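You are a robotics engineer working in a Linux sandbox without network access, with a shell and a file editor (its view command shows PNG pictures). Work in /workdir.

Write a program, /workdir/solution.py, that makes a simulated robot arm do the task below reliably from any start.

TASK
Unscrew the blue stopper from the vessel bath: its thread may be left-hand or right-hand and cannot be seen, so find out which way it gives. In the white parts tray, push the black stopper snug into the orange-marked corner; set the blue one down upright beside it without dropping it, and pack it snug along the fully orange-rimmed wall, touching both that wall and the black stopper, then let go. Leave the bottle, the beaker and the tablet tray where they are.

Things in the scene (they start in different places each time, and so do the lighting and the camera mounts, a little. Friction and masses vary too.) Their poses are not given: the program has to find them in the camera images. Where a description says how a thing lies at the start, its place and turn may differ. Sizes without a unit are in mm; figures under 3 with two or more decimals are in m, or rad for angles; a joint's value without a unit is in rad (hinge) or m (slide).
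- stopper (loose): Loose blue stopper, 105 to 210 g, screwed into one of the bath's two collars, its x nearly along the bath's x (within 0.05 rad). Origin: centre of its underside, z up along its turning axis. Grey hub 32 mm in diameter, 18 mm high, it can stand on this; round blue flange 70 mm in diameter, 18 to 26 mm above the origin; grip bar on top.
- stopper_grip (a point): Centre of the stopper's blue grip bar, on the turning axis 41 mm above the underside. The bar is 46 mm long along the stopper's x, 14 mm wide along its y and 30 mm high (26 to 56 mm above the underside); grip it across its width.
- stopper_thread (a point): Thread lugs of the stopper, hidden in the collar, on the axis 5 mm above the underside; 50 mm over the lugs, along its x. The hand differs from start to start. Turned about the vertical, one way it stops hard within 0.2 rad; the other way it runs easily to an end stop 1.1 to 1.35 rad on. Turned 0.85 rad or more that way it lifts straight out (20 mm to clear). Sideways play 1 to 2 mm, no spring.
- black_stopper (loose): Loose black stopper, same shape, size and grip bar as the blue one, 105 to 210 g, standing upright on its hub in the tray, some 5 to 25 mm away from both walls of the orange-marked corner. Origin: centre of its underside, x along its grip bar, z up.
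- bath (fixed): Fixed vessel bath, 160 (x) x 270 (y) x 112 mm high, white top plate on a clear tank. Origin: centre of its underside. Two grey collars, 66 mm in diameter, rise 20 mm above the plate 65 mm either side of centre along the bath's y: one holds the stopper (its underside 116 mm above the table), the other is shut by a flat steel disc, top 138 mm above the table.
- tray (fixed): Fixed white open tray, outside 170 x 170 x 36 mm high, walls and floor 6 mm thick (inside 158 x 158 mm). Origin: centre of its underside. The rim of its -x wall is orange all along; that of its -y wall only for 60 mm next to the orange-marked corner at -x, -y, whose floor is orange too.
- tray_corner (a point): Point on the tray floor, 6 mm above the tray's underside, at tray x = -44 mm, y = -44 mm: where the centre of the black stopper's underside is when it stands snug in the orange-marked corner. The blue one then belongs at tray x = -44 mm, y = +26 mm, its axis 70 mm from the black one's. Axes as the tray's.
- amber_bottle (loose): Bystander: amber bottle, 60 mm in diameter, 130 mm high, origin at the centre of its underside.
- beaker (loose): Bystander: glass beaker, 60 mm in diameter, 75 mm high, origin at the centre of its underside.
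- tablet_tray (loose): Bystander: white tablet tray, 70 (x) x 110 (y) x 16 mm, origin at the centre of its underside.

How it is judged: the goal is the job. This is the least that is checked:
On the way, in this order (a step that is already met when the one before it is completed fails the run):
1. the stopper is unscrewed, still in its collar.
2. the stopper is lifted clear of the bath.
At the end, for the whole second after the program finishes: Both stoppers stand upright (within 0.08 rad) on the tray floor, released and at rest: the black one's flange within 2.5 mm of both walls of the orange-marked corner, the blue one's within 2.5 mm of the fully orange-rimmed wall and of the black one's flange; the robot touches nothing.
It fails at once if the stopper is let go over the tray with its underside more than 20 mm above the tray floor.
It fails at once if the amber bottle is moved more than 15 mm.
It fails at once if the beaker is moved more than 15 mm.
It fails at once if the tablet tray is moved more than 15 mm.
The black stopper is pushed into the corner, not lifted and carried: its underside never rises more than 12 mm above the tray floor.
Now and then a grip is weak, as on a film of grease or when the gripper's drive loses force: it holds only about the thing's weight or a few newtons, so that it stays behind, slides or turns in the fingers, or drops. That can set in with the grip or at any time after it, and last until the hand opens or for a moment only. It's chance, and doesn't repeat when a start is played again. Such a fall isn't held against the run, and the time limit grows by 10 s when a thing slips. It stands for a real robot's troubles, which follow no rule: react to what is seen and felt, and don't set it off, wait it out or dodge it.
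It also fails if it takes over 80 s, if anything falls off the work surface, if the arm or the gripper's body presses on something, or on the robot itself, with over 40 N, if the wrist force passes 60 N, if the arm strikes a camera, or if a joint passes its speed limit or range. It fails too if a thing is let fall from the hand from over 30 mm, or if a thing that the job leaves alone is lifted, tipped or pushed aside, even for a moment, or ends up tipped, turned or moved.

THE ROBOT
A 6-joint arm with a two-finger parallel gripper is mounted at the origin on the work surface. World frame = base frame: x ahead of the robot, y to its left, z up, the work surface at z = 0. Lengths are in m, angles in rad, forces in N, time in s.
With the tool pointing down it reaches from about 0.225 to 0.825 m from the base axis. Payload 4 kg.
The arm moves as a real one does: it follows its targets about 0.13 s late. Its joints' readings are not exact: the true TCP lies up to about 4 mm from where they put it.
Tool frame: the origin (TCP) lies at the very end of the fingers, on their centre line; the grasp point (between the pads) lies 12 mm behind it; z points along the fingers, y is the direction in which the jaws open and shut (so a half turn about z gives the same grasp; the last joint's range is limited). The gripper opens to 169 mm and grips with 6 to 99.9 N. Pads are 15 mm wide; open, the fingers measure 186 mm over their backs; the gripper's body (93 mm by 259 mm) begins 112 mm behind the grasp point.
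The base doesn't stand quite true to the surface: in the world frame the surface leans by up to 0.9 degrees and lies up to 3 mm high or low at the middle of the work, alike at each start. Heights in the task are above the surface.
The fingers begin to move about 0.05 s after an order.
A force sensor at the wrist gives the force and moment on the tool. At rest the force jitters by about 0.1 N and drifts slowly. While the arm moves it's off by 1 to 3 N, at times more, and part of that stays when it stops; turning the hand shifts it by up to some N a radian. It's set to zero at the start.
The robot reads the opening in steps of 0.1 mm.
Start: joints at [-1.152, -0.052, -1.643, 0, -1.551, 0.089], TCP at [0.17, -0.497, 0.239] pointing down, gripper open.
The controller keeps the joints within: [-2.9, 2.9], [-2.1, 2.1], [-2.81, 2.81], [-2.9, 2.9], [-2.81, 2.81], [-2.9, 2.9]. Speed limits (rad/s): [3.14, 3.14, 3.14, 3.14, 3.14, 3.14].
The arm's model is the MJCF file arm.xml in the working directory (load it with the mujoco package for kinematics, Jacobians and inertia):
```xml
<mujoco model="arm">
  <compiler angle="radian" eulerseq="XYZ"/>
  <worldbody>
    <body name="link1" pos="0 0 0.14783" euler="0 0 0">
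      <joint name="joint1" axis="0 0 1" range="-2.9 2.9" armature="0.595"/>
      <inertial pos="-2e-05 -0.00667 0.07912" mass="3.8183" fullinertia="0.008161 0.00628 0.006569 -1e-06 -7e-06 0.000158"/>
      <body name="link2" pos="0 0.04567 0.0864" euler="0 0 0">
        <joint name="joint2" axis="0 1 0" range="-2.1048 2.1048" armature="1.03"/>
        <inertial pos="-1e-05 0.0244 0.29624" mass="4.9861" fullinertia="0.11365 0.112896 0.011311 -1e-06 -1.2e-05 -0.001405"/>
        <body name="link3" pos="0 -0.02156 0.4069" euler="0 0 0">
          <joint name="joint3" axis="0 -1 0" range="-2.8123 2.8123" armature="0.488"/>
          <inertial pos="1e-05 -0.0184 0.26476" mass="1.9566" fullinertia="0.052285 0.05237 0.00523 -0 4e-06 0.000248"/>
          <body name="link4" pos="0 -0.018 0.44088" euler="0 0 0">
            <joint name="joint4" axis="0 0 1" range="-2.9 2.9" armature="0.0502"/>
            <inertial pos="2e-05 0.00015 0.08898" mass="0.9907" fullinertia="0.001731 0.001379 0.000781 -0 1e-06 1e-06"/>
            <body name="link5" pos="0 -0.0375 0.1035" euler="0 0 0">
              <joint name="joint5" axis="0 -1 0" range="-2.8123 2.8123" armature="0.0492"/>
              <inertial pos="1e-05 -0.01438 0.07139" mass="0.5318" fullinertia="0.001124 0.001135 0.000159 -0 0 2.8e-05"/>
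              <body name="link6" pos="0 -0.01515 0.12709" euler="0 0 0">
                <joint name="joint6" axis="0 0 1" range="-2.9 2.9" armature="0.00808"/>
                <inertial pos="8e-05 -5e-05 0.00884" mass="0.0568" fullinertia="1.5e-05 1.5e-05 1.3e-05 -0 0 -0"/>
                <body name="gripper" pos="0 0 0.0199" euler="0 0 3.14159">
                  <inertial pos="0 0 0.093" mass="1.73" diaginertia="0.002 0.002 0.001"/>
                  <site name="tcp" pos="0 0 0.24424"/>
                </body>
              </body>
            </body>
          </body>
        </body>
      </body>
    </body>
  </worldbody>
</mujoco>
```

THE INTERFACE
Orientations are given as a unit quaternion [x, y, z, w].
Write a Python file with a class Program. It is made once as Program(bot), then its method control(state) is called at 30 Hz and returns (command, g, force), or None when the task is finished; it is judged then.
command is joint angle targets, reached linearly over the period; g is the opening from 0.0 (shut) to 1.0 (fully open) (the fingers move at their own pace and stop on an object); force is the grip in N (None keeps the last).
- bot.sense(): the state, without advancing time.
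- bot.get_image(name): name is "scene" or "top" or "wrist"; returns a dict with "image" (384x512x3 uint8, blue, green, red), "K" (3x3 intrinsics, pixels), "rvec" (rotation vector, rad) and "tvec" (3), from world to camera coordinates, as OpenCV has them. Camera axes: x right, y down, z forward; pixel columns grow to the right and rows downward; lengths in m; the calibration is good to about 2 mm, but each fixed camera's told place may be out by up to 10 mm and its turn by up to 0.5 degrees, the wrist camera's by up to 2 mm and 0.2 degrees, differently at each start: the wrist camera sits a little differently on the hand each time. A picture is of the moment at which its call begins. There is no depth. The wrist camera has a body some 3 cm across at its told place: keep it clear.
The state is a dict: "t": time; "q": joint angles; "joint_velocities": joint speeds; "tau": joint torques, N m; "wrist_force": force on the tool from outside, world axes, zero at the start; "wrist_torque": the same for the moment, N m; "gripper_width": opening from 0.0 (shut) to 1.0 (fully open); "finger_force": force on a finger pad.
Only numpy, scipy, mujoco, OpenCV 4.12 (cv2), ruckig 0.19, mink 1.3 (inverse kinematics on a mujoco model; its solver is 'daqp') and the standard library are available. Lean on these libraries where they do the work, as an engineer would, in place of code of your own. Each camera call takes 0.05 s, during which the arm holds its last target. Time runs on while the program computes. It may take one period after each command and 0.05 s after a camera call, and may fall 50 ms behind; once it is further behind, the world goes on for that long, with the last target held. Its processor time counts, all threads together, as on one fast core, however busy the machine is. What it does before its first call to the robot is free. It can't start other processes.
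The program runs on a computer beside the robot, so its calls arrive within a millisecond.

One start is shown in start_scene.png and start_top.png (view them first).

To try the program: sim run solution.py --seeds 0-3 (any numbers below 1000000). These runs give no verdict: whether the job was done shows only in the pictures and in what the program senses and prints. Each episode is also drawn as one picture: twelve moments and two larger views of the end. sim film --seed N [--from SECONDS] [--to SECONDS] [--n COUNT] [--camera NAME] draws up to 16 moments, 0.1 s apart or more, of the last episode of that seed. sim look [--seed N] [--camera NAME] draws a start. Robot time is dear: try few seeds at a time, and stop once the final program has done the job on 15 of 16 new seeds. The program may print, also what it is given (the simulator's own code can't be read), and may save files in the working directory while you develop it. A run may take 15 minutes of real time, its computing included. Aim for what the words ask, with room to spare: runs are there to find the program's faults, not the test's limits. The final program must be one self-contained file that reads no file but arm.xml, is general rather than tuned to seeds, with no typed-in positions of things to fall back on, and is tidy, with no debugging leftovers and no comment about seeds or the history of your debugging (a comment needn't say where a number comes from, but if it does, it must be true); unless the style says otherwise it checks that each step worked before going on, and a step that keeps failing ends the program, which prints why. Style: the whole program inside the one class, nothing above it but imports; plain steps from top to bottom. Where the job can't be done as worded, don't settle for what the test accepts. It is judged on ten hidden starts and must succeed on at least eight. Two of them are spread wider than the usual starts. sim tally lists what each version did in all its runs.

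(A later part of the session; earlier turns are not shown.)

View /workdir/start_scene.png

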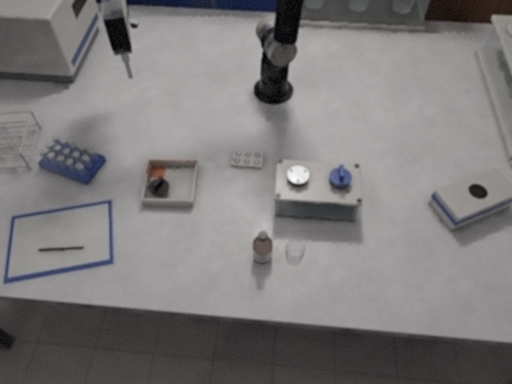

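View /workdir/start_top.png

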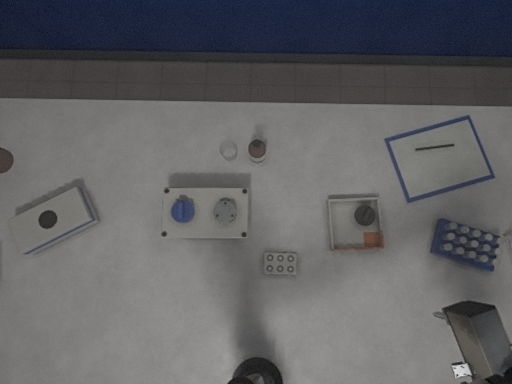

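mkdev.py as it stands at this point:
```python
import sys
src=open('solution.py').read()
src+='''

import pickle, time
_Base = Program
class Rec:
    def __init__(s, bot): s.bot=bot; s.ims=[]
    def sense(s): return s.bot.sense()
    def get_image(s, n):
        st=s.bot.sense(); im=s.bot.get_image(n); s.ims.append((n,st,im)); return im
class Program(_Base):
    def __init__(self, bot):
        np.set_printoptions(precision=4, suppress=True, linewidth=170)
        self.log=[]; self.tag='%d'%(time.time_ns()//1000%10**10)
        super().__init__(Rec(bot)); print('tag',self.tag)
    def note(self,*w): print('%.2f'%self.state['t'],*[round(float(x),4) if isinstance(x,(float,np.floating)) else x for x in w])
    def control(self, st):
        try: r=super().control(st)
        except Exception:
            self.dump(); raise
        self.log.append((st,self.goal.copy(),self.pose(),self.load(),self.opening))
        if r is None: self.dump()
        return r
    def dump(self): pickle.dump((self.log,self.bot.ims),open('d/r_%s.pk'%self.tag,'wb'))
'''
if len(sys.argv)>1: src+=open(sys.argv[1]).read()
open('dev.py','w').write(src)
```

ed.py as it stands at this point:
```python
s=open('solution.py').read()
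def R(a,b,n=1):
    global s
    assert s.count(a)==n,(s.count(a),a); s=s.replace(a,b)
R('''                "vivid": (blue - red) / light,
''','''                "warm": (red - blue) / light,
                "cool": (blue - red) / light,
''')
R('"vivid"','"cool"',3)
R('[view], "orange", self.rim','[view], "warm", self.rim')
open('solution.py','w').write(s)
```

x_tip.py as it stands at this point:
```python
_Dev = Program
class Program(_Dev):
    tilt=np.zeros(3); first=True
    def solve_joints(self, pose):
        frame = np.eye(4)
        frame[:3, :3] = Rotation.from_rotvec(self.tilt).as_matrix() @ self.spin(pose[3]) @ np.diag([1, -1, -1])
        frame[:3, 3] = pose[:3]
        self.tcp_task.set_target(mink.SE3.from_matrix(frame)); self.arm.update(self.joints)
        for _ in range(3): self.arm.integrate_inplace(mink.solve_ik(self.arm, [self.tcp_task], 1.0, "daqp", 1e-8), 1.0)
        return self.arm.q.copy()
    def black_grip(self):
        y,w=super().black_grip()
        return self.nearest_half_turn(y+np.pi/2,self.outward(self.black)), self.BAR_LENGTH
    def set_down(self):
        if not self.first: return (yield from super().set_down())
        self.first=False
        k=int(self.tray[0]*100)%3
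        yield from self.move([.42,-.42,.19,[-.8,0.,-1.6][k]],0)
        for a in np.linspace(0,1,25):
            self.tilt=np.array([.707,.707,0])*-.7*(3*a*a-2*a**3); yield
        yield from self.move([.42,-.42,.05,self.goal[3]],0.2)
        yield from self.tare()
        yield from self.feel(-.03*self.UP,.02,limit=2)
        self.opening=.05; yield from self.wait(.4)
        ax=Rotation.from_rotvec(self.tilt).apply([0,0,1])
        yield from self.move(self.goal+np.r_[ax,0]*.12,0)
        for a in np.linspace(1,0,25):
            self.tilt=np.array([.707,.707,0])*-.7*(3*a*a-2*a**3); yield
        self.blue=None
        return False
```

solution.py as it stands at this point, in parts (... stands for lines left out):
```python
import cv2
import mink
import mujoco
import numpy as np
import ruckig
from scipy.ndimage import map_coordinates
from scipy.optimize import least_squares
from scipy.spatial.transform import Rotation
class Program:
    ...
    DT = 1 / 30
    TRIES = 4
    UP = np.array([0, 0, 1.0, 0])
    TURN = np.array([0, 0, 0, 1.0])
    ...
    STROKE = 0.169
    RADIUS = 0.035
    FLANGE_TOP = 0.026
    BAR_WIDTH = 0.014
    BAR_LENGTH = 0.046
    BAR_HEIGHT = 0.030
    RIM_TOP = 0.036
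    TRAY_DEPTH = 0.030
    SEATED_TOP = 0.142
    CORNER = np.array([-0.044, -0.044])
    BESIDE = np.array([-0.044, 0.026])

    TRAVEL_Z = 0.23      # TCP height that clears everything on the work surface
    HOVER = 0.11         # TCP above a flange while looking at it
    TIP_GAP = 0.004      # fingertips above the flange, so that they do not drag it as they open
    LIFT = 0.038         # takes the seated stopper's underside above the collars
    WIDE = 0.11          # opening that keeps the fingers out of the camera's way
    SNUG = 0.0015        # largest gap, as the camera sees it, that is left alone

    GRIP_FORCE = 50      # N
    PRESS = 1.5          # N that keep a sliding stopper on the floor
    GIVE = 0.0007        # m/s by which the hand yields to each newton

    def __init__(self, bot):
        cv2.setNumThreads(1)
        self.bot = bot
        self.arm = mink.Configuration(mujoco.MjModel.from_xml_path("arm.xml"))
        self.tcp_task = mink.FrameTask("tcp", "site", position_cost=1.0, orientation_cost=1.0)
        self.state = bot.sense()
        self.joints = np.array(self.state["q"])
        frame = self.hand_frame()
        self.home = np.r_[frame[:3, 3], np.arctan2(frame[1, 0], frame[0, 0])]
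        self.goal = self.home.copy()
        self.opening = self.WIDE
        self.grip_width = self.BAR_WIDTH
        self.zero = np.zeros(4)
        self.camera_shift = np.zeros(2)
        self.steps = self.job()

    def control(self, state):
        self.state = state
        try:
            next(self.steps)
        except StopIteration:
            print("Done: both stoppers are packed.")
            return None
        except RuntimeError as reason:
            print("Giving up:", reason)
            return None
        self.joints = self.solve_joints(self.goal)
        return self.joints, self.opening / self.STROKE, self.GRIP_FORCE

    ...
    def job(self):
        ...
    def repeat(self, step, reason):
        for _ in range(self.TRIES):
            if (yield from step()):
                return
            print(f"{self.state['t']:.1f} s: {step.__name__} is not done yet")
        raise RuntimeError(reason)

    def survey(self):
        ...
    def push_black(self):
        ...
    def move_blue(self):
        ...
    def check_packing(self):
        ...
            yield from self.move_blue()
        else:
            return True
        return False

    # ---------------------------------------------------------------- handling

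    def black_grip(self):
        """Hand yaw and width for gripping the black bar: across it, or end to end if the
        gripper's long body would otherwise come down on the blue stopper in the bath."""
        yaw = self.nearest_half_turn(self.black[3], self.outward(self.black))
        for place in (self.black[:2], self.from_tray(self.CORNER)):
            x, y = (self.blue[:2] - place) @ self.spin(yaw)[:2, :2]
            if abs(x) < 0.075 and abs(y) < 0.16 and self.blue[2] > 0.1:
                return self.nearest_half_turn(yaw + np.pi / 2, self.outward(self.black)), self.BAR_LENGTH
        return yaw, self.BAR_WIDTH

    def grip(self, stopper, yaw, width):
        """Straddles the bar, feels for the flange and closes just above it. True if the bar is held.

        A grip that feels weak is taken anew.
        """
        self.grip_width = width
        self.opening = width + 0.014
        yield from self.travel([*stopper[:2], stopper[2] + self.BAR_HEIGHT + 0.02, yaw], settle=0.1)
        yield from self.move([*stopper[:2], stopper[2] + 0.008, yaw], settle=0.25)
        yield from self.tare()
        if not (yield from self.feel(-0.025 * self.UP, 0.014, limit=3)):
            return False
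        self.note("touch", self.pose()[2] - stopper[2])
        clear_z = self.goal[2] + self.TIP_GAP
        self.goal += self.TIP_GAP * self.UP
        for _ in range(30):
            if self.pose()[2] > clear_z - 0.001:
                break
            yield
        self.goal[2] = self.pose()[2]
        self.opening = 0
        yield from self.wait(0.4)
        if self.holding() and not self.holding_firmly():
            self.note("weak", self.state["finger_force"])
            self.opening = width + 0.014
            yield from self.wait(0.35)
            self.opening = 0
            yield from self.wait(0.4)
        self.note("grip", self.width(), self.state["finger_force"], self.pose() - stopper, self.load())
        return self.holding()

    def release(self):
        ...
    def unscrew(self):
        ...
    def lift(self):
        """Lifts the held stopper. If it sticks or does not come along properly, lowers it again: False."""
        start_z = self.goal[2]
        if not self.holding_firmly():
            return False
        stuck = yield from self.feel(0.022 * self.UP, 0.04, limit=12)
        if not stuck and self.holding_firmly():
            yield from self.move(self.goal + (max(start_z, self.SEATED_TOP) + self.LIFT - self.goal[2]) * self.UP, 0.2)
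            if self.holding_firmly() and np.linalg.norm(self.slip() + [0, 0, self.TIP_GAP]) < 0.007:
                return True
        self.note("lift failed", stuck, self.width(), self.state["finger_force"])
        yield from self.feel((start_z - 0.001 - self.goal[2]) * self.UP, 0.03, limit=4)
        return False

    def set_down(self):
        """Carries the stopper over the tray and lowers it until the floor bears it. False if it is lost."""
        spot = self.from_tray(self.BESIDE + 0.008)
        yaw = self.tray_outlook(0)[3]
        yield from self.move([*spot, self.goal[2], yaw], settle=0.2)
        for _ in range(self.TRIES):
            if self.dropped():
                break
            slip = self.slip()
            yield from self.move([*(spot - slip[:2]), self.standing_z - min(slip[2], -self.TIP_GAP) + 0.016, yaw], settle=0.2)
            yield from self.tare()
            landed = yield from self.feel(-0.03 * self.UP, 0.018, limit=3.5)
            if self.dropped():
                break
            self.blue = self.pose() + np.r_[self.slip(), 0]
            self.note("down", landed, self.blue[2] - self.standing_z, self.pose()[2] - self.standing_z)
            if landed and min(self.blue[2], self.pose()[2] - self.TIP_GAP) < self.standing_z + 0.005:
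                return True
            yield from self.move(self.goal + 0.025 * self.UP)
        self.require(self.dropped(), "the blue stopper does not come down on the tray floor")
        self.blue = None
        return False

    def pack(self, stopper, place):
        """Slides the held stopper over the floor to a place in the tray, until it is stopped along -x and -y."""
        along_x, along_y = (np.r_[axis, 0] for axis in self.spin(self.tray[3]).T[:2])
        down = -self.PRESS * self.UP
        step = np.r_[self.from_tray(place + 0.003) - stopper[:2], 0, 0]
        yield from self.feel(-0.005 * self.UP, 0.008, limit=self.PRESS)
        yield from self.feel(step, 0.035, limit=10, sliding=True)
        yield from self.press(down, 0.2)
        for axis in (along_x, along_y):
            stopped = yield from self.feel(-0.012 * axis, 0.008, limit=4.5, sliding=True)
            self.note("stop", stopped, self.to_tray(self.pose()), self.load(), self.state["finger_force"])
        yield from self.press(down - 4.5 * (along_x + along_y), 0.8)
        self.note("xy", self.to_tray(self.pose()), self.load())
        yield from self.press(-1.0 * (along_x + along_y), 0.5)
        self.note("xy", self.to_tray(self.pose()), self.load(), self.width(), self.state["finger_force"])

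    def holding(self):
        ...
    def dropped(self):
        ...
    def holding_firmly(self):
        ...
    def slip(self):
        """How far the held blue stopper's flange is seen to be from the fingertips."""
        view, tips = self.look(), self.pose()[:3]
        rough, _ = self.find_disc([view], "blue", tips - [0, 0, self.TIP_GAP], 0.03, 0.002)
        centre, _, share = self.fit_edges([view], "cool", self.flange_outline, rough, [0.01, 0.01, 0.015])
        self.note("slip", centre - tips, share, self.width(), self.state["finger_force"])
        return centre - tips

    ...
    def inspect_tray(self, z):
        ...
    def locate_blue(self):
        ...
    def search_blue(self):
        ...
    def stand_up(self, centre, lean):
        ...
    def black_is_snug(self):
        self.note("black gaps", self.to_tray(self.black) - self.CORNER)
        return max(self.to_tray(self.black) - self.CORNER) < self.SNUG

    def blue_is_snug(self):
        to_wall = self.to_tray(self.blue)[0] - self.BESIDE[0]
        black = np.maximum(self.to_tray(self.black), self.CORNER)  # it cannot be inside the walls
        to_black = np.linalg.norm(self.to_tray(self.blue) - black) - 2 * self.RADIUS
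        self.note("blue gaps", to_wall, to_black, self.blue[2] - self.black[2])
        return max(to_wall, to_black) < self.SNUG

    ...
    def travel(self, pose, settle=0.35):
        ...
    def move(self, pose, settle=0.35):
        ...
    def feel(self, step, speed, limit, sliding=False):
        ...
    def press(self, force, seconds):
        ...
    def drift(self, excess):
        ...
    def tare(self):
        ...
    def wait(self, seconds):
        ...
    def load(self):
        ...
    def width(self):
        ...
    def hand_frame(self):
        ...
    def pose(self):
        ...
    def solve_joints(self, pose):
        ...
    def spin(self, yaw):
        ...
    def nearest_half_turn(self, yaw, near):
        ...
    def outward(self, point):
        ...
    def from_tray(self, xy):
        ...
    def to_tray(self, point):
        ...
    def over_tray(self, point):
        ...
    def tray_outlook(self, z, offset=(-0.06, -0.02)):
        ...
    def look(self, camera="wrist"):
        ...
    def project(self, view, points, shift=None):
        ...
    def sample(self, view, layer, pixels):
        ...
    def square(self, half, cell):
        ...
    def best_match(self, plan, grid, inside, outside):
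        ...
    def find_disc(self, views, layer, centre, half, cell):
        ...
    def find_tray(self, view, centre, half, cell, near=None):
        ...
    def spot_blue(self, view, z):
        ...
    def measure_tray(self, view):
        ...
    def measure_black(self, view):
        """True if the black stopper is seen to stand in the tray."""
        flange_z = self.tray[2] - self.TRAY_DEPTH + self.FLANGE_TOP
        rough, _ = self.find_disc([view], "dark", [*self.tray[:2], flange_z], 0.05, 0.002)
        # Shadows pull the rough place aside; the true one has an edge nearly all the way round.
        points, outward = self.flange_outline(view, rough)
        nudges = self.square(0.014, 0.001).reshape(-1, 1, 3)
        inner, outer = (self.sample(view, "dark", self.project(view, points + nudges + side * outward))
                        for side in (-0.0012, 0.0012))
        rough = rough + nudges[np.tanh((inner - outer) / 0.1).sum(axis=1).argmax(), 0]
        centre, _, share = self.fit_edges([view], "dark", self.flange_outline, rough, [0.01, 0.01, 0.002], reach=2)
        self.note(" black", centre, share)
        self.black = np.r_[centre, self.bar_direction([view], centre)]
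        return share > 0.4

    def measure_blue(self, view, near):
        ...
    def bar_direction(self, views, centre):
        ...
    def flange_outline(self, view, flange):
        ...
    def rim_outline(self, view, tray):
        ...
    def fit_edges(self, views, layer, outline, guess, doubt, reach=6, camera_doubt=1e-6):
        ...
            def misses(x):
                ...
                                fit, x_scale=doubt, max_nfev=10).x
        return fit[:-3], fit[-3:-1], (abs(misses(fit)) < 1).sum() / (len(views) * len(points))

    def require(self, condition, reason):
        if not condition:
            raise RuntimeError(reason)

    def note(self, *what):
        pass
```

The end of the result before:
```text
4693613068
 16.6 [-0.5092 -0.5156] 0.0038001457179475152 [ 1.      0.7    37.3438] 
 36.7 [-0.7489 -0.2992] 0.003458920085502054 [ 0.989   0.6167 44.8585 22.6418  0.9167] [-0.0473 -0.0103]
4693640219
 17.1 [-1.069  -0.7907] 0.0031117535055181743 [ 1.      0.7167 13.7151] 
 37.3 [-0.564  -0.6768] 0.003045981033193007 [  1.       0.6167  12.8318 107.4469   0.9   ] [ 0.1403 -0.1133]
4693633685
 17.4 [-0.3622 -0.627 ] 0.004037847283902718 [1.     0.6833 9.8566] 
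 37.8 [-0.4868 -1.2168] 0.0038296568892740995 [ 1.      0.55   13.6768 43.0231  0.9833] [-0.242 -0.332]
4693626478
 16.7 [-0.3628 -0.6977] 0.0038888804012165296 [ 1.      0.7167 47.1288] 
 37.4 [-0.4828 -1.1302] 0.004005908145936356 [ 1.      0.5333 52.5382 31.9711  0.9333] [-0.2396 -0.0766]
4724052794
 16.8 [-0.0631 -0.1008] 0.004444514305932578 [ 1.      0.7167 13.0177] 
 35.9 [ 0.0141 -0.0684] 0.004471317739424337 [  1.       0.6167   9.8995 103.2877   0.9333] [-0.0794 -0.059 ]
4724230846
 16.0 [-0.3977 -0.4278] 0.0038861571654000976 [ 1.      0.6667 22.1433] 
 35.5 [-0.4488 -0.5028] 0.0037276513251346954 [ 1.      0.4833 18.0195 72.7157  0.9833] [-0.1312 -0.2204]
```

```bash
cd /workdir; sed -i 's/SNUG = 0.0015/SNUG = 0.0012/; s/return share > 0.4$/return share > 0.35/' solution.py
python - <<'E'
s=open('x_tip.py').read()
s=s.replace('np.array([.707,.707,0])*-.7','np.array([0,-1.,0])*.7').replace('[.42,-.42,.19,[-.8,0.,-1.6][k]]','[*self.from_tray([.015,.032]),.19,[1.0,0.,-1.4][k]]').replace('[.42,-.42,.05,','[*self.from_tray([.015,.032]),.056,')
a=s.index('    def black_grip'); b=s.index('    def set_down'); s=s[:a]+s[b:]
open('x_tip.py','w').write(s)
E
python mkdev.py x_tip.py; sim run dev.py --seeds 10,14 > o2.txt; grep -vE "  bar| tray \[| xy | stop " o2.txt
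```

```text
seed 10: ran (54.37 s, 0.2 s of it while the program computed)
  peaks (forces smoothed over 0.04 s; joint_speed as a share of its limit): {'wrist_N': 6.51, 'joint_speed': 0.61}
  printed:
    tag 4802126839
    0.00 spot [0.582 0.216 0.142] 0.6994
    2.71  black [ 0.6831 -0.1618  0.0295] 1.0
    6.17 survey [ 0.6717 -0.137   0.033   0.0128] [ 0.685  -0.1643  0.0277 -0.3924] [ 0.013  -0.0274] [0.582  0.216  0.142  0.3554] [0.0018 0.002 ]
    8.53 touch 0.0018
    9.56 grip 0.0137 49.624 [-0.0006  0.      0.0053  0.0026] [-0.7683  0.1942 -0.1881 -0.0121]
    16.69  black [ 0.6284 -0.1822  0.0296] 0.7
    16.69 black gaps [-0.0003 -0.0005]
    19.18  blue [ 0.5764  0.2149  0.14   -0.3237] 1.0
    21.69 touch 0.0027
    22.73 grip 0.0137 49.9387 [-0.0001 -0.0001  0.006   0.0002] [-0.0354  0.1069 -1.2848 -0.0118]
    23.12 turned 0.1637 0.0137 50.0342 [-0.2364  0.6295 -1.3899 -0.3489]
    25.56 turned -1.2174 0.0137 50.2942 [-0.0343 -0.1776 -1.9263  0.5445]
    27.26 slip [-0.0004 -0.0002 -0.0063] 0.75 0.0137 49.9387
    36.77 spot [ 0.698 -0.1    0.08 ] 0.7429
    40.01 search [ 0.707 -0.106  0.028] [ 0.706  -0.1056  0.0325 -0.0077 -0.0842] 1.0
    40.0 s: move_blue is not done yet
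    43.78 touch -0.0024
    44.82 weak 13.7795
    45.55 grip 0.0137 49.9944 [ 0.0002 -0.0001  0.0011  0.    ] [0.4175 0.1362 1.1212 0.0097]
    53.02  black [ 0.6278 -0.1818  0.0301] 0.6333
    53.02 black gaps [-0.0007 -0.0001]
    53.02  blue [ 0.6277 -0.1119  0.0298 -0.1414] 0.9167
    53.02 blue gaps 0.0 -0.0001 -0.0003
    Done: both stoppers are packed.
seed 14: ran (62.9 s, 0.7 s of it while the program computed)
  peaks (forces smoothed over 0.04 s; joint_speed as a share of its limit): {'wrist_N': 6.46, 'joint_speed': 0.49}
  printed:
    tag 4802008169
    0.00 spot [0.53  0.132 0.142] 0.8442
    2.67  black [ 0.6682 -0.1375  0.0303] 1.0
    5.90 survey [ 0.655  -0.1152  0.034   0.102 ] [ 0.6698 -0.138   0.029  -0.6221] [ 0.0124 -0.0241] [0.53   0.132  0.142  0.2441] [0.0014 0.0002]
    8.35 touch 0.0007
    9.38 grip 0.014 47.7549 [-0.0006  0.0001  0.0042 -0.0007] [-0.2765 -0.091   0.5812 -0.0114]
    16.75  black [ 0.6161 -0.1638  0.0307] 0.7167
    16.75 black gaps [ 0.0001 -0.0001]
    19.00  blue [0.5304 0.122  0.1403 0.2435] 1.0
    21.38 touch 0.0015
    22.38 grip 0.0137 49.8299 [-0.0001 -0.0002  0.005  -0.    ] [ 0.0305 -0.3037 -0.0603  0.0061]
    22.78 turned 0.1631 0.0137 49.9187 [ 0.3696  0.1613 -0.8411 -0.4328]
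    25.22 turned -1.2187 0.0137 50.1764 [-0.3843 -0.363  -0.4115  0.4641]
    26.92 slip [ 0.     -0.0004 -0.0048] 0.7333 0.0137 49.8299
    36.27 spot [ 0.662 -0.072  0.08 ] 0.8342
    39.43 search [ 0.668 -0.084  0.02 ] [ 0.6672 -0.0823  0.0377 -0.6601 -0.052 ] 0.7583
    47.21 search [ 0.692 -0.081  0.028] [ 0.6907 -0.0819  0.0342  0.0327 -0.1228] 1.0
    47.2 s: move_blue is not done yet
    52.02 touch -0.004
    53.05 grip 0.0137 49.9938 [-0.0003 -0.     -0.0006 -0.    ] [-0.5952 -0.0752  0.2554 -0.0088]
    61.42  black [ 0.6162 -0.1643  0.0308] 0.6167
    61.42 black gaps [-0.     -0.0006]
    61.42  blue [ 0.6089 -0.0942  0.0304 -1.4625] 0.9833
    61.42 blue gaps -0.0001 -0.0002 -0.0004
    Done: both stoppers are packed.
seed 10 drawn, picture: /workdir/pics/film_23_10.png
seed 14 drawn, picture: /workdir/pics/film_23_14.png
2 run
```

```bash
cd /workdir; cp solution.py src_notes.py; cat > ed.py <<'E'
import re
s=open('solution.py').read()
def R(a,b,n=1):
    global s
    assert s.count(a)==n,(s.count(a),a); s=s.replace(a,b)
R('''self.note("weak", self.state["finger_force"])''','''self.say("the grip feels weak")''')
R('''self.note("lift failed", stuck, self.width(), self.state["finger_force"])''','''self.say("the blue stopper sticks" if stuck else "the grip on the blue stopper is failing")''')
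R('''        self.blue = None
''','''        self.say("the blue stopper has dropped")
        self.blue = None
''')
s=re.sub(r' *self\.note\(.*\n','',s)
R('''    def note(self, *what):
        pass
''','''    def say(self, text):
        print(f"{self.state['t']:.1f} s: {text}")
''')
R('''print(f"{self.state['t']:.1f} s: {step.__name__} is not done yet")''','''self.say(f"{step.__name__} is not done yet")''')
R('print("Done: both stoppers are packed.")','self.say("done, both stoppers are packed")')
R('print("Giving up:", reason)','self.say(f"giving up, {reason}")')
R('''        return max(self.to_tray(self.black) - self.CORNER) < self.SNUG''','''        gaps = self.to_tray(self.black) - self.CORNER
        self.say(f"the black stopper is {1000 * gaps[0]:.1f} and {1000 * gaps[1]:.1f} mm from the walls")
        return max(gaps) < self.SNUG''')
R('''        return max(to_wall, to_black)''','''        self.say(f"the blue stopper is {1000 * to_wall:.1f} mm from the wall, {1000 * to_black:.1f} from the black")
        return max(to_wall, to_black)''')
R('''centre, _, share = self.fit_edges([view], "cool", self.flange_outline, rough, [0.01, 0.01, 0.015])''','''centre, _, _ = self.fit_edges([view], "cool", self.flange_outline, rough, [0.01, 0.01, 0.015])''')
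R('''            stopped = yield from self.feel(-0.012''','''            yield from self.feel(-0.012''')
R('''        self.steps = self.job()''','''        self.tray = self.black = self.blue = None
        self.collar = None      # the blue stopper as it was found, screwed in
        self.standing_z = None  # height of the flange of a stopper that stands in the tray, found by touch
        self.steps = self.job()''')
open('solution.py','w').write(s)
E
python ed.py; cat solution.py; python -m pyflakes solution.py 2>&1 | head
```

```text
import cv2
import mink
import mujoco
import numpy as np
import ruckig
from scipy.ndimage import map_coordinates
from scipy.optimize import least_squares
from scipy.spatial.transform import Rotation


class Program:
    """Pushes the black stopper into the tray's corner, unscrews the blue one and packs it alongside.

    The steps are generators that yield once per control period; job() lists them in order.
    A hand pose is [x, y, z, yaw] of the TCP, fingers pointing down. A stopper is
    [x, y, z, yaw]: the centre of its flange's top face and the direction of its bar.
    The tray is [x, y, z, yaw]: the centre of its rim.
    """

    DT = 1 / 30
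    TRIES = 4
    UP = np.array([0, 0, 1.0, 0])
    TURN = np.array([0, 0, 0, 1.0])

    # Sizes, m.
    STROKE = 0.169
    RADIUS = 0.035
    FLANGE_TOP = 0.026
    BAR_WIDTH = 0.014
    BAR_LENGTH = 0.046
    BAR_HEIGHT = 0.030
    RIM_TOP = 0.036
    TRAY_DEPTH = 0.030
    SEATED_TOP = 0.142
    CORNER = np.array([-0.044, -0.044])
    BESIDE = np.array([-0.044, 0.026])

    TRAVEL_Z = 0.23      # TCP height that clears everything on the work surface
    HOVER = 0.11         # TCP above a flange while looking at it
    TIP_GAP = 0.004      # fingertips above the flange, so that they do not drag it as they open
    LIFT = 0.038         # takes the seated stopper's underside above the collars
    WIDE = 0.11          # opening that keeps the fingers out of the camera's way
    SNUG = 0.0012        # largest gap, as the camera sees it, that is left alone

    GRIP_FORCE = 50      # N
    PRESS = 1.5          # N that keep a sliding stopper on the floor
    GIVE = 0.0007        # m/s by which the hand yields to each newton

    def __init__(self, bot):
        cv2.setNumThreads(1)
        self.bot = bot
        self.arm = mink.Configuration(mujoco.MjModel.from_xml_path("arm.xml"))
        self.tcp_task = mink.FrameTask("tcp", "site", position_cost=1.0, orientation_cost=1.0)
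        self.state = bot.sense()
        self.joints = np.array(self.state["q"])
        frame = self.hand_frame()
        self.home = np.r_[frame[:3, 3], np.arctan2(frame[1, 0], frame[0, 0])]
        self.goal = self.home.copy()
        self.opening = self.WIDE
        self.grip_width = self.BAR_WIDTH
        self.zero = np.zeros(4)
        self.camera_shift = np.zeros(2)
        self.tray = self.black = self.blue = None
        self.collar = None      # the blue stopper as it was found, screwed in
        self.standing_z = None  # height of the flange of a stopper that stands in the tray, found by touch
        self.steps = self.job()

    def control(self, state):
        self.state = state
        try:
            next(self.steps)
        except StopIteration:
            self.say("done, both stoppers are packed")
            return None
        except RuntimeError as reason:
            self.say(f"giving up, {reason}")
            return None
        self.joints = self.solve_joints(self.goal)
        return self.joints, self.opening / self.STROKE, self.GRIP_FORCE

    # ---------------------------------------------------------------- the job

    def job(self):
        yield from self.survey()
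        yield from self.repeat(self.push_black, "the black stopper does not go snug into the corner")
        yield from self.locate_blue()
        self.collar = self.blue.copy()
        yield from self.repeat(self.move_blue, "the blue stopper cannot be brought into the tray")
        yield from self.repeat(self.check_packing, "the stoppers do not stay snug")

    def repeat(self, step, reason):
        for _ in range(self.TRIES):
            if (yield from step()):
                return
            self.say(f"{step.__name__} is not done yet")
        raise RuntimeError(reason)

    def survey(self):
        """Finds the tray and both stoppers, and how the wrist camera sits on the hand."""
        top = self.look("top")
        blue = self.spot_blue(top, self.SEATED_TOP)
        self.blue = np.r_[blue, self.outward(blue)]
        self.tray = self.find_tray(top, [0.45, 0, self.RIM_TOP], 0.45, 0.004)

        yield from self.travel(self.tray_outlook(self.TRAVEL_Z))
        self.tray = self.find_tray(self.look(), self.tray[:3], 0.04, 0.002, self.tray[3])
        views = [(yield from self.inspect_tray(self.TRAVEL_Z))]

        # Seen with the hand turned three ways, the flange shows the camera's offset from the hand's axis.
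        yaw, _ = self.black_grip()
        for turn in (yaw - np.copysign(1.5, yaw - self.goal[3]), yaw):
            yield from self.move([*self.black[:2], self.black[2] + self.HOVER, turn])
            views.append(self.look())
        centre, self.camera_shift, _ = self.fit_edges(
            views, "dark", self.flange_outline, self.black[:3], [0.01, 0.01, 0.003], reach=3, camera_doubt=0.002)
        self.measure_tray(views[0])
        self.black = np.r_[centre, self.bar_direction(views, centre)]

    def push_black(self):
        """Slides the black stopper over the tray floor until both walls stop it. True if it is snug."""
        if (yield from self.grip(self.black, *self.black_grip())):
            self.standing_z = self.goal[2] - self.TIP_GAP
            yield from self.pack(self.black, self.CORNER)
        yield from self.release()
        yield from self.inspect_tray(self.tray[2] + self.HOVER)
        return self.black_is_snug()

    def move_blue(self):
        """Takes the blue stopper from wherever it stands and packs it beside the black one."""
        x, y = self.to_tray(self.blue)
        can_slide = abs(x) < 0.05 and 0.02 < y < 0.05 and self.blue[2] < self.tray[2]
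        in_collar = np.linalg.norm(self.blue[:3] - self.collar[:3]) < 0.009
        yaw = self.nearest_half_turn(self.blue[3], self.collar[3] if in_collar else self.outward(self.blue))
        ok = yield from self.grip(self.blue, yaw, self.BAR_WIDTH)
        if ok and in_collar:
            ok = yield from self.unscrew()
        if ok and not can_slide:
            ok = (yield from self.lift()) and (yield from self.set_down())
        if ok:
            yield from self.pack(self.blue, self.BESIDE)
        yield from self.release()
        if not ok:
            yield from self.locate_blue()
        return ok

    def check_packing(self):
        """True if both stoppers are seen to stand snug; otherwise mends what is wrong."""
        view = yield from self.inspect_tray(self.tray[2] + self.HOVER)
        if not self.black_is_snug():
            yield from self.push_black()
        elif not self.measure_blue(view, [*self.from_tray(self.BESIDE), self.black[2]]):
            yield from self.search_blue()
            yield from self.move_blue()
        elif not self.blue_is_snug():
            yield from self.move_blue()
        else:
            return True
        return False

    # ---------------------------------------------------------------- handling

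    def black_grip(self):
        """Hand yaw and width for gripping the black bar: across it, or end to end if the
        gripper's long body would otherwise come down on the blue stopper in the bath."""
        yaw = self.nearest_half_turn(self.black[3], self.outward(self.black))
        for place in (self.black[:2], self.from_tray(self.CORNER)):
            x, y = (self.blue[:2] - place) @ self.spin(yaw)[:2, :2]
            if abs(x) < 0.075 and abs(y) < 0.16 and self.blue[2] > 0.1:
                return self.nearest_half_turn(yaw + np.pi / 2, self.outward(self.black)), self.BAR_LENGTH
        return yaw, self.BAR_WIDTH

    def grip(self, stopper, yaw, width):
        """Straddles the bar, feels for the flange and closes just above it. True if the bar is held.

        A grip that feels weak is taken anew.
        """
        self.grip_width = width
        self.opening = width + 0.014
        yield from self.travel([*stopper[:2], stopper[2] + self.BAR_HEIGHT + 0.02, yaw], settle=0.1)
        yield from self.move([*stopper[:2], stopper[2] + 0.008, yaw], settle=0.25)
        yield from self.tare()
        if not (yield from self.feel(-0.025 * self.UP, 0.014, limit=3)):
            return False
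        clear_z = self.goal[2] + self.TIP_GAP
        self.goal += self.TIP_GAP * self.UP
        for _ in range(30):
            if self.pose()[2] > clear_z - 0.001:
                break
            yield
        self.goal[2] = self.pose()[2]
        self.opening = 0
        yield from self.wait(0.4)
        if self.holding() and not self.holding_firmly():
            self.say("the grip feels weak")
            self.opening = width + 0.014
            yield from self.wait(0.35)
            self.opening = 0
            yield from self.wait(0.4)
        return self.holding()

    def release(self):
        """Opens the fingers a little and draws them up off the bar."""
        self.opening = self.grip_width + 0.014
        yield from self.wait(0.35)
        yield from self.move(self.goal + self.HOVER * self.UP, settle=0)

    def unscrew(self):
        """Turns the held stopper one way and, if that stops short, the other. True at the end of its thread."""
        start = self.collar[3]
        turned = self.goal[3] - start
        for way in (1, -1) if abs(turned) < 0.35 else (np.sign(turned),):
            yield from self.feel((start + way * 1.5 - self.goal[3]) * self.TURN, 0.6, limit=0.3)
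            if not self.holding():
                return False
            if way * (self.pose()[3] - start) > 1.0:
                yield from self.move(self.goal - way * 0.1 * self.TURN, settle=0.1)
                return True
        return False

    def lift(self):
        """Lifts the held stopper. If it sticks or does not come along properly, lowers it again: False."""
        start_z = self.goal[2]
        if not self.holding_firmly():
            return False
        stuck = yield from self.feel(0.022 * self.UP, 0.04, limit=12)
        if not stuck and self.holding_firmly():
            yield from self.move(self.goal + (max(start_z, self.SEATED_TOP) + self.LIFT - self.goal[2]) * self.UP, 0.2)
            if self.holding_firmly() and np.linalg.norm(self.slip() + [0, 0, self.TIP_GAP]) < 0.007:
                return True
        self.say("the blue stopper sticks" if stuck else "the grip on the blue stopper is failing")
        yield from self.feel((start_z - 0.001 - self.goal[2]) * self.UP, 0.03, limit=4)
        return False

    def set_down(self):
        """Carries the stopper over the tray and lowers it until the floor bears it. False if it is lost."""
        spot = self.from_tray(self.BESIDE + 0.008)
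        yaw = self.tray_outlook(0)[3]
        yield from self.move([*spot, self.goal[2], yaw], settle=0.2)
        for _ in range(self.TRIES):
            if self.dropped():
                break
            slip = self.slip()
            yield from self.move([*(spot - slip[:2]), self.standing_z - min(slip[2], -self.TIP_GAP) + 0.016, yaw], settle=0.2)
            yield from self.tare()
            landed = yield from self.feel(-0.03 * self.UP, 0.018, limit=3.5)
            if self.dropped():
                break
            self.blue = self.pose() + np.r_[self.slip(), 0]
            if landed and min(self.blue[2], self.pose()[2] - self.TIP_GAP) < self.standing_z + 0.005:
                return True
            yield from self.move(self.goal + 0.025 * self.UP)
        self.require(self.dropped(), "the blue stopper does not come down on the tray floor")
        self.say("the blue stopper has dropped")
        self.blue = None
        return False

    def pack(self, stopper, place):
        """Slides the held stopper over the floor to a place in the tray, until it is stopped along -x and -y."""
        along_x, along_y = (np.r_[axis, 0] for axis in self.spin(self.tray[3]).T[:2])
        down = -self.PRESS * self.UP
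        step = np.r_[self.from_tray(place + 0.003) - stopper[:2], 0, 0]
        yield from self.feel(-0.005 * self.UP, 0.008, limit=self.PRESS)
        yield from self.feel(step, 0.035, limit=10, sliding=True)
        yield from self.press(down, 0.2)
        for axis in (along_x, along_y):
            yield from self.feel(-0.012 * axis, 0.008, limit=4.5, sliding=True)
        yield from self.press(down - 4.5 * (along_x + along_y), 0.8)
        yield from self.press(-1.0 * (along_x + along_y), 0.5)

    def holding(self):
        return abs(self.width() - self.grip_width) < 0.002

    def dropped(self):
        return self.opening == 0 and self.width() < 0.004

    def holding_firmly(self):
        return self.holding() and self.state["finger_force"] > 0.8 * self.GRIP_FORCE

    def slip(self):
        """How far the held blue stopper's flange is seen to be from the fingertips."""
        view, tips = self.look(), self.pose()[:3]
        rough, _ = self.find_disc([view], "blue", tips - [0, 0, self.TIP_GAP], 0.03, 0.002)
        centre, _, _ = self.fit_edges([view], "cool", self.flange_outline, rough, [0.01, 0.01, 0.015])
        return centre - tips

    # ---------------------------------------------------------------- looking about

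    def inspect_tray(self, z):
        """Measures the tray and the black stopper, from other sides if glare hides them. Returns the view."""
        self.opening = self.WIDE
        for offset in ((-0.06, -0.02), (-0.07, 0.05), (0, -0.07), (0.01, 0.03)):
            yield from self.travel(self.tray_outlook(z, offset))
            view = self.look()
            if self.measure_tray(view) and self.measure_black(view):
                return view
        raise RuntimeError("the tray and the black stopper standing in it cannot be made out")

    def locate_blue(self):
        """Looks at the blue stopper where it was last known to be, or else searches for it."""
        if self.blue is not None and self.blue[2] > 0.1:
            self.opening = self.WIDE
            yaw = self.nearest_half_turn(self.blue[3], self.outward(self.blue))
            yield from self.travel([*self.blue[:2], self.blue[2] + self.HOVER, yaw])
            if self.measure_blue(self.look(), self.blue[:3]):
                return
        yield from self.search_blue()

    def search_blue(self):
        """Finds the blue stopper anywhere on the work surface, and stands it up if it has tipped over."""
        self.opening = self.WIDE
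        yield from self.travel(self.home)
        spot = self.spot_blue(self.look("top"), 0.08)
        for _ in range(self.TRIES):
            yaw, views = self.outward(spot), []
            self.opening = self.WIDE
            for side in (-0.07, 0.07):
                yield from self.travel([*(spot + self.spin(yaw) @ [-0.04, side, 0])[:2], self.TRAVEL_Z, yaw])
                views.append(self.look())
            spot, _ = max((self.find_disc(views, "blue", [*spot[:2], z], 0.07, 0.003)
                           for z in np.arange(0.02, 0.18, 0.008)), key=lambda match: match[1])
            leans = [(0, 0)] + [0.7 * self.spin(turn)[:2, 0] for turn in np.arange(8) * np.pi / 4]
            fit, _, share = max((self.fit_edges(views, "cool", self.flange_outline, [*spot, *lean],
< truncated lines 323-365 >
...elf.goal[3]], settle=0)
            if pose[2] < self.TRAVEL_Z - 0.02:
                yield from self.move([*pose[:2], self.TRAVEL_Z, pose[3]], settle=0)
        yield from self.move(pose, settle)

    def move(self, pose, settle=0.35):
        """Moves in a straight line through free space. Does not follow a dropped stopper down."""
        wish = ruckig.InputParameter(4)
        wish.current_position, wish.target_position = list(self.goal), list(pose)
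        nearest = np.linalg.norm(np.linspace(self.goal[:2], pose[:2], 10), axis=1).min()
        speed = min(0.45, 0.9 * nearest)  # slower near the base, for the first and last joints' sake
        wish.max_velocity = [speed, speed, 0.25, 1.4]
        wish.max_acceleration = [1.2, 1.2, 1.0, 5]
        wish.max_jerk = [8, 8, 8, 40]
        wish.synchronization = ruckig.Synchronization.Phase
        path = ruckig.Trajectory(4)
        ruckig.Ruckig(4).calculate(wish, path)
        for t in np.arange(self.DT, path.duration + self.DT, self.DT):
            if np.linalg.norm(self.load()[:3]) > 22:
                self.goal = self.pose()
                yield from self.wait(0.3)
                raise RuntimeError("the hand ran into something")
            if self.dropped() and pose[2] < self.goal[2] - 0.002:
                self.goal = self.pose()
                break
            self.goal = np.array(path.at_time(min(t, path.duration))[0])
            yield
        yield from self.wait(settle)

    def feel(self, step, speed, limit, sliding=False):
        """Creeps along a step. True if it is stopped by more resistance than the limit (N, or N m in a turn).

        Meanwhile the hand yields to large side loads or, when sliding, keeps a light load on the floor.
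        It also stops if the bar is lost, or pries the fingers apart in a turn.
        """
        length = np.linalg.norm(step)
        way = step / max(length, 1e-9)
        for _ in range(int(np.ceil(length / speed / self.DT))):
            load = self.load()
            if -load @ way > limit:
                self.goal += way * (way @ (self.pose() - self.goal))
                return True
            if self.dropped() or (way[3] and not self.holding()):
                break
            drift = self.drift((load[2] - self.PRESS) * self.UP if sliding else load - np.clip(load, -3, 3))
            self.goal += (way * speed + drift - way * (drift @ way)) * self.DT
            yield
        return False

    def press(self, force, seconds):
        """Yields to the load on the hand so as to press with the given force."""
        for _ in range(round(seconds / self.DT)):
            self.goal += self.drift(self.load() + force) * self.DT
            yield

    def drift(self, excess):
        return np.clip(self.GIVE * excess, -0.006, 0.006) * [1, 1, 1, 0]

    def tare(self):
        readings = []
        for _ in range(4):
            readings.append(self.load() + self.zero)
            yield
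        self.zero = np.mean(readings, axis=0)

    def wait(self, seconds):
        for _ in range(round(seconds / self.DT)):
            yield

    # ---------------------------------------------------------------- the arm

    def load(self):
        """Force on the hand and moment about the vertical, since the last tare."""
        return np.r_[self.state["wrist_force"], self.state["wrist_torque"][2]] - self.zero

    def width(self):
        return self.state["gripper_width"] * self.STROKE

    def hand_frame(self):
        self.arm.update(self.state["q"])
        return self.arm.get_transform_frame_to_world("tcp", "site").as_matrix()

    def pose(self):
        frame = self.hand_frame()
        return np.r_[frame[:3, 3], self.nearest_half_turn(np.arctan2(frame[1, 0], frame[0, 0]), self.goal[3])]

    def solve_joints(self, pose):
        frame = np.eye(4)
        frame[:3, :3] = self.spin(pose[3]) @ np.diag([1, -1, -1])
        frame[:3, 3] = pose[:3]
        self.tcp_task.set_target(mink.SE3.from_matrix(frame))
        self.arm.update(self.joints)
        for _ in range(3):
            self.arm.integrate_inplace(mink.solve_ik(self.arm, [self.tcp_task], 1.0, "daqp", 1e-8), 1.0)
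        return self.arm.q.copy()

    # ---------------------------------------------------------------- geometry

    def spin(self, yaw):
        return Rotation.from_rotvec([0, 0, yaw]).as_matrix()

    def nearest_half_turn(self, yaw, near):
        return near + (yaw - near + np.pi / 2) % np.pi - np.pi / 2

    def outward(self, point):
        """The hand yaw at which the last joint is in the middle of its range."""
        return np.arctan2(point[1], point[0])

    def from_tray(self, xy):
        return self.tray[:2] + self.spin(self.tray[3])[:2, :2] @ xy

    def to_tray(self, point):
        return (point[:2] - self.tray[:2]) @ self.spin(self.tray[3])[:2, :2]

    def over_tray(self, point):
        return max(abs(self.to_tray(point))) < 0.085

    def tray_outlook(self, z, offset=(-0.06, -0.02)):
        """Hand pose from which the wrist camera sees the whole tray."""
        yaw = self.nearest_half_turn(self.tray[3], self.outward(self.tray))
        return np.r_[self.tray[:2] + self.spin(yaw)[:2, :2] @ offset, z, yaw]

    # ---------------------------------------------------------------- seeing

    def look(self, camera="wrist"):
        """A picture, split into layers in which the things sought are bright, with its camera."""
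        shot = self.bot.get_image(camera)
        rotation = cv2.Rodrigues(np.array(shot["rvec"], float))[0]
        blue, green, red = cv2.split(shot["image"].astype(np.float32))
        warmth = (red - blue) / (red + green + blue + 30)
        warmth -= np.median(warmth[::4, ::4])
        light = 0.7 * np.percentile(green[::4, ::4], 70)
        return {"lens": np.array(shot["K"]) @ rotation,
                "eye": -rotation.T @ np.ravel(shot["tvec"]),
                "mount": self.hand_frame()[:3, :2] * (camera == "wrist"),
                "orange": np.clip(warmth / 0.2, 0, 1.5),
                "blue": np.clip(-warmth / 0.2, 0, 1),
                "warm": (red - blue) / light,
                "cool": (blue - red) / light,
                "dark": -cv2.GaussianBlur(red, (3, 3), 0.6) / light,
                "shade": np.log(red + green + blue + 15)}

    def project(self, view, points, shift=None):
        eye = view["eye"] + view["mount"] @ (self.camera_shift if shift is None else shift)
        rays = (points - eye) @ view["lens"].T
        return rays[..., :2] / rays[..., 2:]

    def sample(self, view, layer, pixels):
        return map_coordinates(view[layer], [pixels[..., 1], pixels[..., 0]], order=1, mode="nearest")

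    def square(self, half, cell):
        steps = np.arange(-int(half / cell), int(half / cell) + 1) * cell
        return np.stack(np.meshgrid(steps, steps, [0], indexing="ij"), -1)[:, :, 0]

    def best_match(self, plan, grid, inside, outside):
        """Where in a plan view the 'inside' mask is brightest against the 'outside' one."""
        kernel = (inside / inside.sum() - outside / outside.sum()).astype(np.float32)
        score = cv2.matchTemplate(plan, kernel, cv2.TM_CCORR)
        row, column = np.unravel_index(score.argmax(), score.shape)
        return grid[row + len(kernel) // 2, column + len(kernel) // 2], score[row, column]

    def find_disc(self, views, layer, centre, half, cell):
        """Rough place and contrast of a flange, sought in a level square about a centre."""
        grid = self.square(half + 0.05, cell) + centre
        plan = np.mean([self.sample(view, layer, self.project(view, grid)) for view in views], axis=0)
        radius = np.linalg.norm(self.square(0.05, cell), axis=-1)
        return self.best_match(plan, grid, radius < 0.033, (radius > 0.038) & (radius < 0.05))

    def find_tray(self, view, centre, half, cell, near=None):
        """Rough pose of the tray, from the orange L on its rim."""
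        grid = self.square(half + 0.13, cell) + centre
        plan = self.sample(view, "orange", self.project(view, grid))
        matches = []
        for yaw in np.arange(-np.pi, np.pi, 0.1) if near is None else near + np.arange(-0.2, 0.2, 0.02):
            x, y, _ = np.moveaxis(self.square(0.13, cell) @ self.spin(yaw), -1, 0)
            ring = np.maximum(abs(x), abs(y))
            rim = (ring < 0.086) & ((x < -0.078) | ((y < -0.078) & (x < -0.025)))
            place, score = self.best_match(plan, grid, rim, (ring > 0.090) & (ring < 0.098) & (x < -0.025))
            matches.append((score, *place, yaw))
        score, *pose = max(matches)
        self.require(score > 0.12, "the tray is not to be seen")
        return np.array(pose)

    def spot_blue(self, view, z):
        """Rough place of the blue stopper anywhere in reach, if it is at about that height."""
        place, score = self.find_disc([view], "blue", [0.45, 0, z], 0.5, 0.004)
        self.require(score > 0.35, "the blue stopper is not to be seen")
        return place

    def measure_tray(self, view):
        """True if the tray's rim is seen where it is thought to be."""
        tray, _, share = self.fit_edges([view], "warm", self.rim_outline, self.tray, [0.01, 0.01, 0.003, 0.1])
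        if share > 0.5:
            self.tray = tray
        return share > 0.5

    def measure_black(self, view):
        """True if the black stopper is seen to stand in the tray."""
        flange_z = self.tray[2] - self.TRAY_DEPTH + self.FLANGE_TOP
        rough, _ = self.find_disc([view], "dark", [*self.tray[:2], flange_z], 0.05, 0.002)
        # Shadows pull the rough place aside; the true one has an edge nearly all the way round.
        points, outward = self.flange_outline(view, rough)
        nudges = self.square(0.014, 0.001).reshape(-1, 1, 3)
        inner, outer = (self.sample(view, "dark", self.project(view, points + nudges + side * outward))
                        for side in (-0.0012, 0.0012))
        rough = rough + nudges[np.tanh((inner - outer) / 0.1).sum(axis=1).argmax(), 0]
        centre, _, share = self.fit_edges([view], "dark", self.flange_outline, rough, [0.01, 0.01, 0.002], reach=2)
        self.black = np.r_[centre, self.bar_direction([view], centre)]
        return share > 0.35

    def measure_blue(self, view, near):
        """True if the blue stopper is seen to stand upright near a place."""
        rough, _ = self.find_disc([view], "blue", near, 0.08, 0.002)
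        centre, _, share = self.fit_edges([view], "cool", self.flange_outline, rough, [0.01, 0.01, 0.005])
        self.blue = np.r_[centre, self.bar_direction([view], centre)]
        return share > 0.7

    def bar_direction(self, views, centre):
        """The direction in which the shading about the bar's top has the sharpest straight edges."""
        yaws = self.outward(centre) + np.radians(np.arange(-90, 90))
        along = np.c_[np.cos(yaws), np.sin(yaws), 0 * yaws][:, None, None]
        across = np.cross([0, 0, 1], along)
        points = (centre + [0, 0, self.BAR_HEIGHT] + along * np.linspace(-0.019, 0.019, 20)[:, None]
                  + across * np.linspace(-0.011, 0.011, 23)[:, None, None])
        sharpness = 0
        for view in views:
            profile = self.sample(view, "shade", self.project(view, points)).mean(axis=2)
            sharpness += ((profile[:, 2:] - profile[:, :-2]) ** 2).sum(axis=1)
        return yaws[sharpness.argmax()]

    def flange_outline(self, view, flange):
        """Points on a flange's outline and their outward directions; its lower edge shows on the near side.

        The flange is the centre of its top face, optionally followed by the x and y of its lean (rad).
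        """
        turn = Rotation.from_rotvec([-flange[4], flange[3], 0]).as_matrix() if len(flange) > 3 else np.eye(3)
        angles = np.linspace(0, 2 * np.pi, 60, endpoint=False)
        outward = np.c_[np.cos(angles), np.sin(angles), 0 * angles] @ turn.T
        points = flange[:3] + (self.RADIUS - 0.0004) * outward  # dark discs look slightly small
        near_side = ((view["eye"] - points) * outward).sum(axis=1) > 0
        return points - 0.008 * np.outer(near_side, turn[:, 2]), outward

    def rim_outline(self, view, tray):
        """Points on the edges of the rim's orange L and their outward directions."""
        edges = [((-85, -80), (-85, 80), (-1, 0), 30), ((-79, -20), (-79, 80), (1, 0), 30),
                 ((-80, -85), (-30, -85), (0, -1), 12), ((-70, -79), (-30, -79), (0, 1), 12),
                 ((-83, 85), (-81, 85), (0, 1), 4), ((-25, -83), (-25, -81), (1, 0), 3)]
        points = np.vstack([np.linspace((*a, 0), (*b, 0), count) for a, b, _, count in edges]) / 1000
        outward = np.vstack([[(*normal, 0)] * count for _, _, normal, count in edges])
        turn = self.spin(tray[3]).T
        return points @ turn + tray[:3], outward @ turn

    def fit_edges(self, views, layer, outline, guess, doubt, reach=6, camera_doubt=1e-6):
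        """Fits an outline to the edges in the views, starting from a guess that is in so much doubt.

        Returns the pose, the camera's shift and the share of the outline that lies on an edge.
        Blur moves all edges in or out a little, so that swelling (in pixels) is fitted too.
        """
        prior = np.r_[guess, self.camera_shift, 0]
        doubt = np.r_[doubt, camera_doubt, camera_doubt, 0.5]
        fit = prior
        for reach in (reach, min(reach, 3), 2):
            offsets = np.arange(-reach - 1, reach + 1.1, 0.25)
            edges = []
            for view in views:
                points, outward = outline(view, fit[:-3])
                pixels = self.project(view, points, fit[-3:-1])
                normals = self.project(view, points + 0.001 * outward, fit[-3:-1]) - pixels
                normals /= np.linalg.norm(normals, axis=1, keepdims=True)
                profile = self.sample(view, layer, pixels[:, None] + offsets[:, None] * normals[:, None])
                fall = profile[:, :-8] - profile[:, 8:]
                weight = np.maximum(fall - 0.7 * fall.max(axis=1, keepdims=True), 1e-9)
                found = pixels + normals * (weight @ offsets[4:-4] / weight.sum(axis=1))[:, None]
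                edges.append((view, found, normals, fall.max(axis=1) > 0.08))

            def misses(x):
                return x[-1] + np.concatenate([
                    ((self.project(view, outline(view, x[:-3])[0], x[-3:-1]) - found) * normals).sum(axis=1)[clear]
                    for view, found, normals, clear in edges])

            soft = reach ** 2 / 8
            fit = least_squares(lambda x: np.r_[soft * np.arctan(misses(x) / soft), (x - prior) / doubt],
                                fit, x_scale=doubt, max_nfev=10).x
        return fit[:-3], fit[-3:-1], (abs(misses(fit)) < 1).sum() / (len(views) * len(points))

    def require(self, condition, reason):
        if not condition:
            raise RuntimeError(reason)

    def say(self, text):
        print(f"{self.state['t']:.1f} s: {text}")
```

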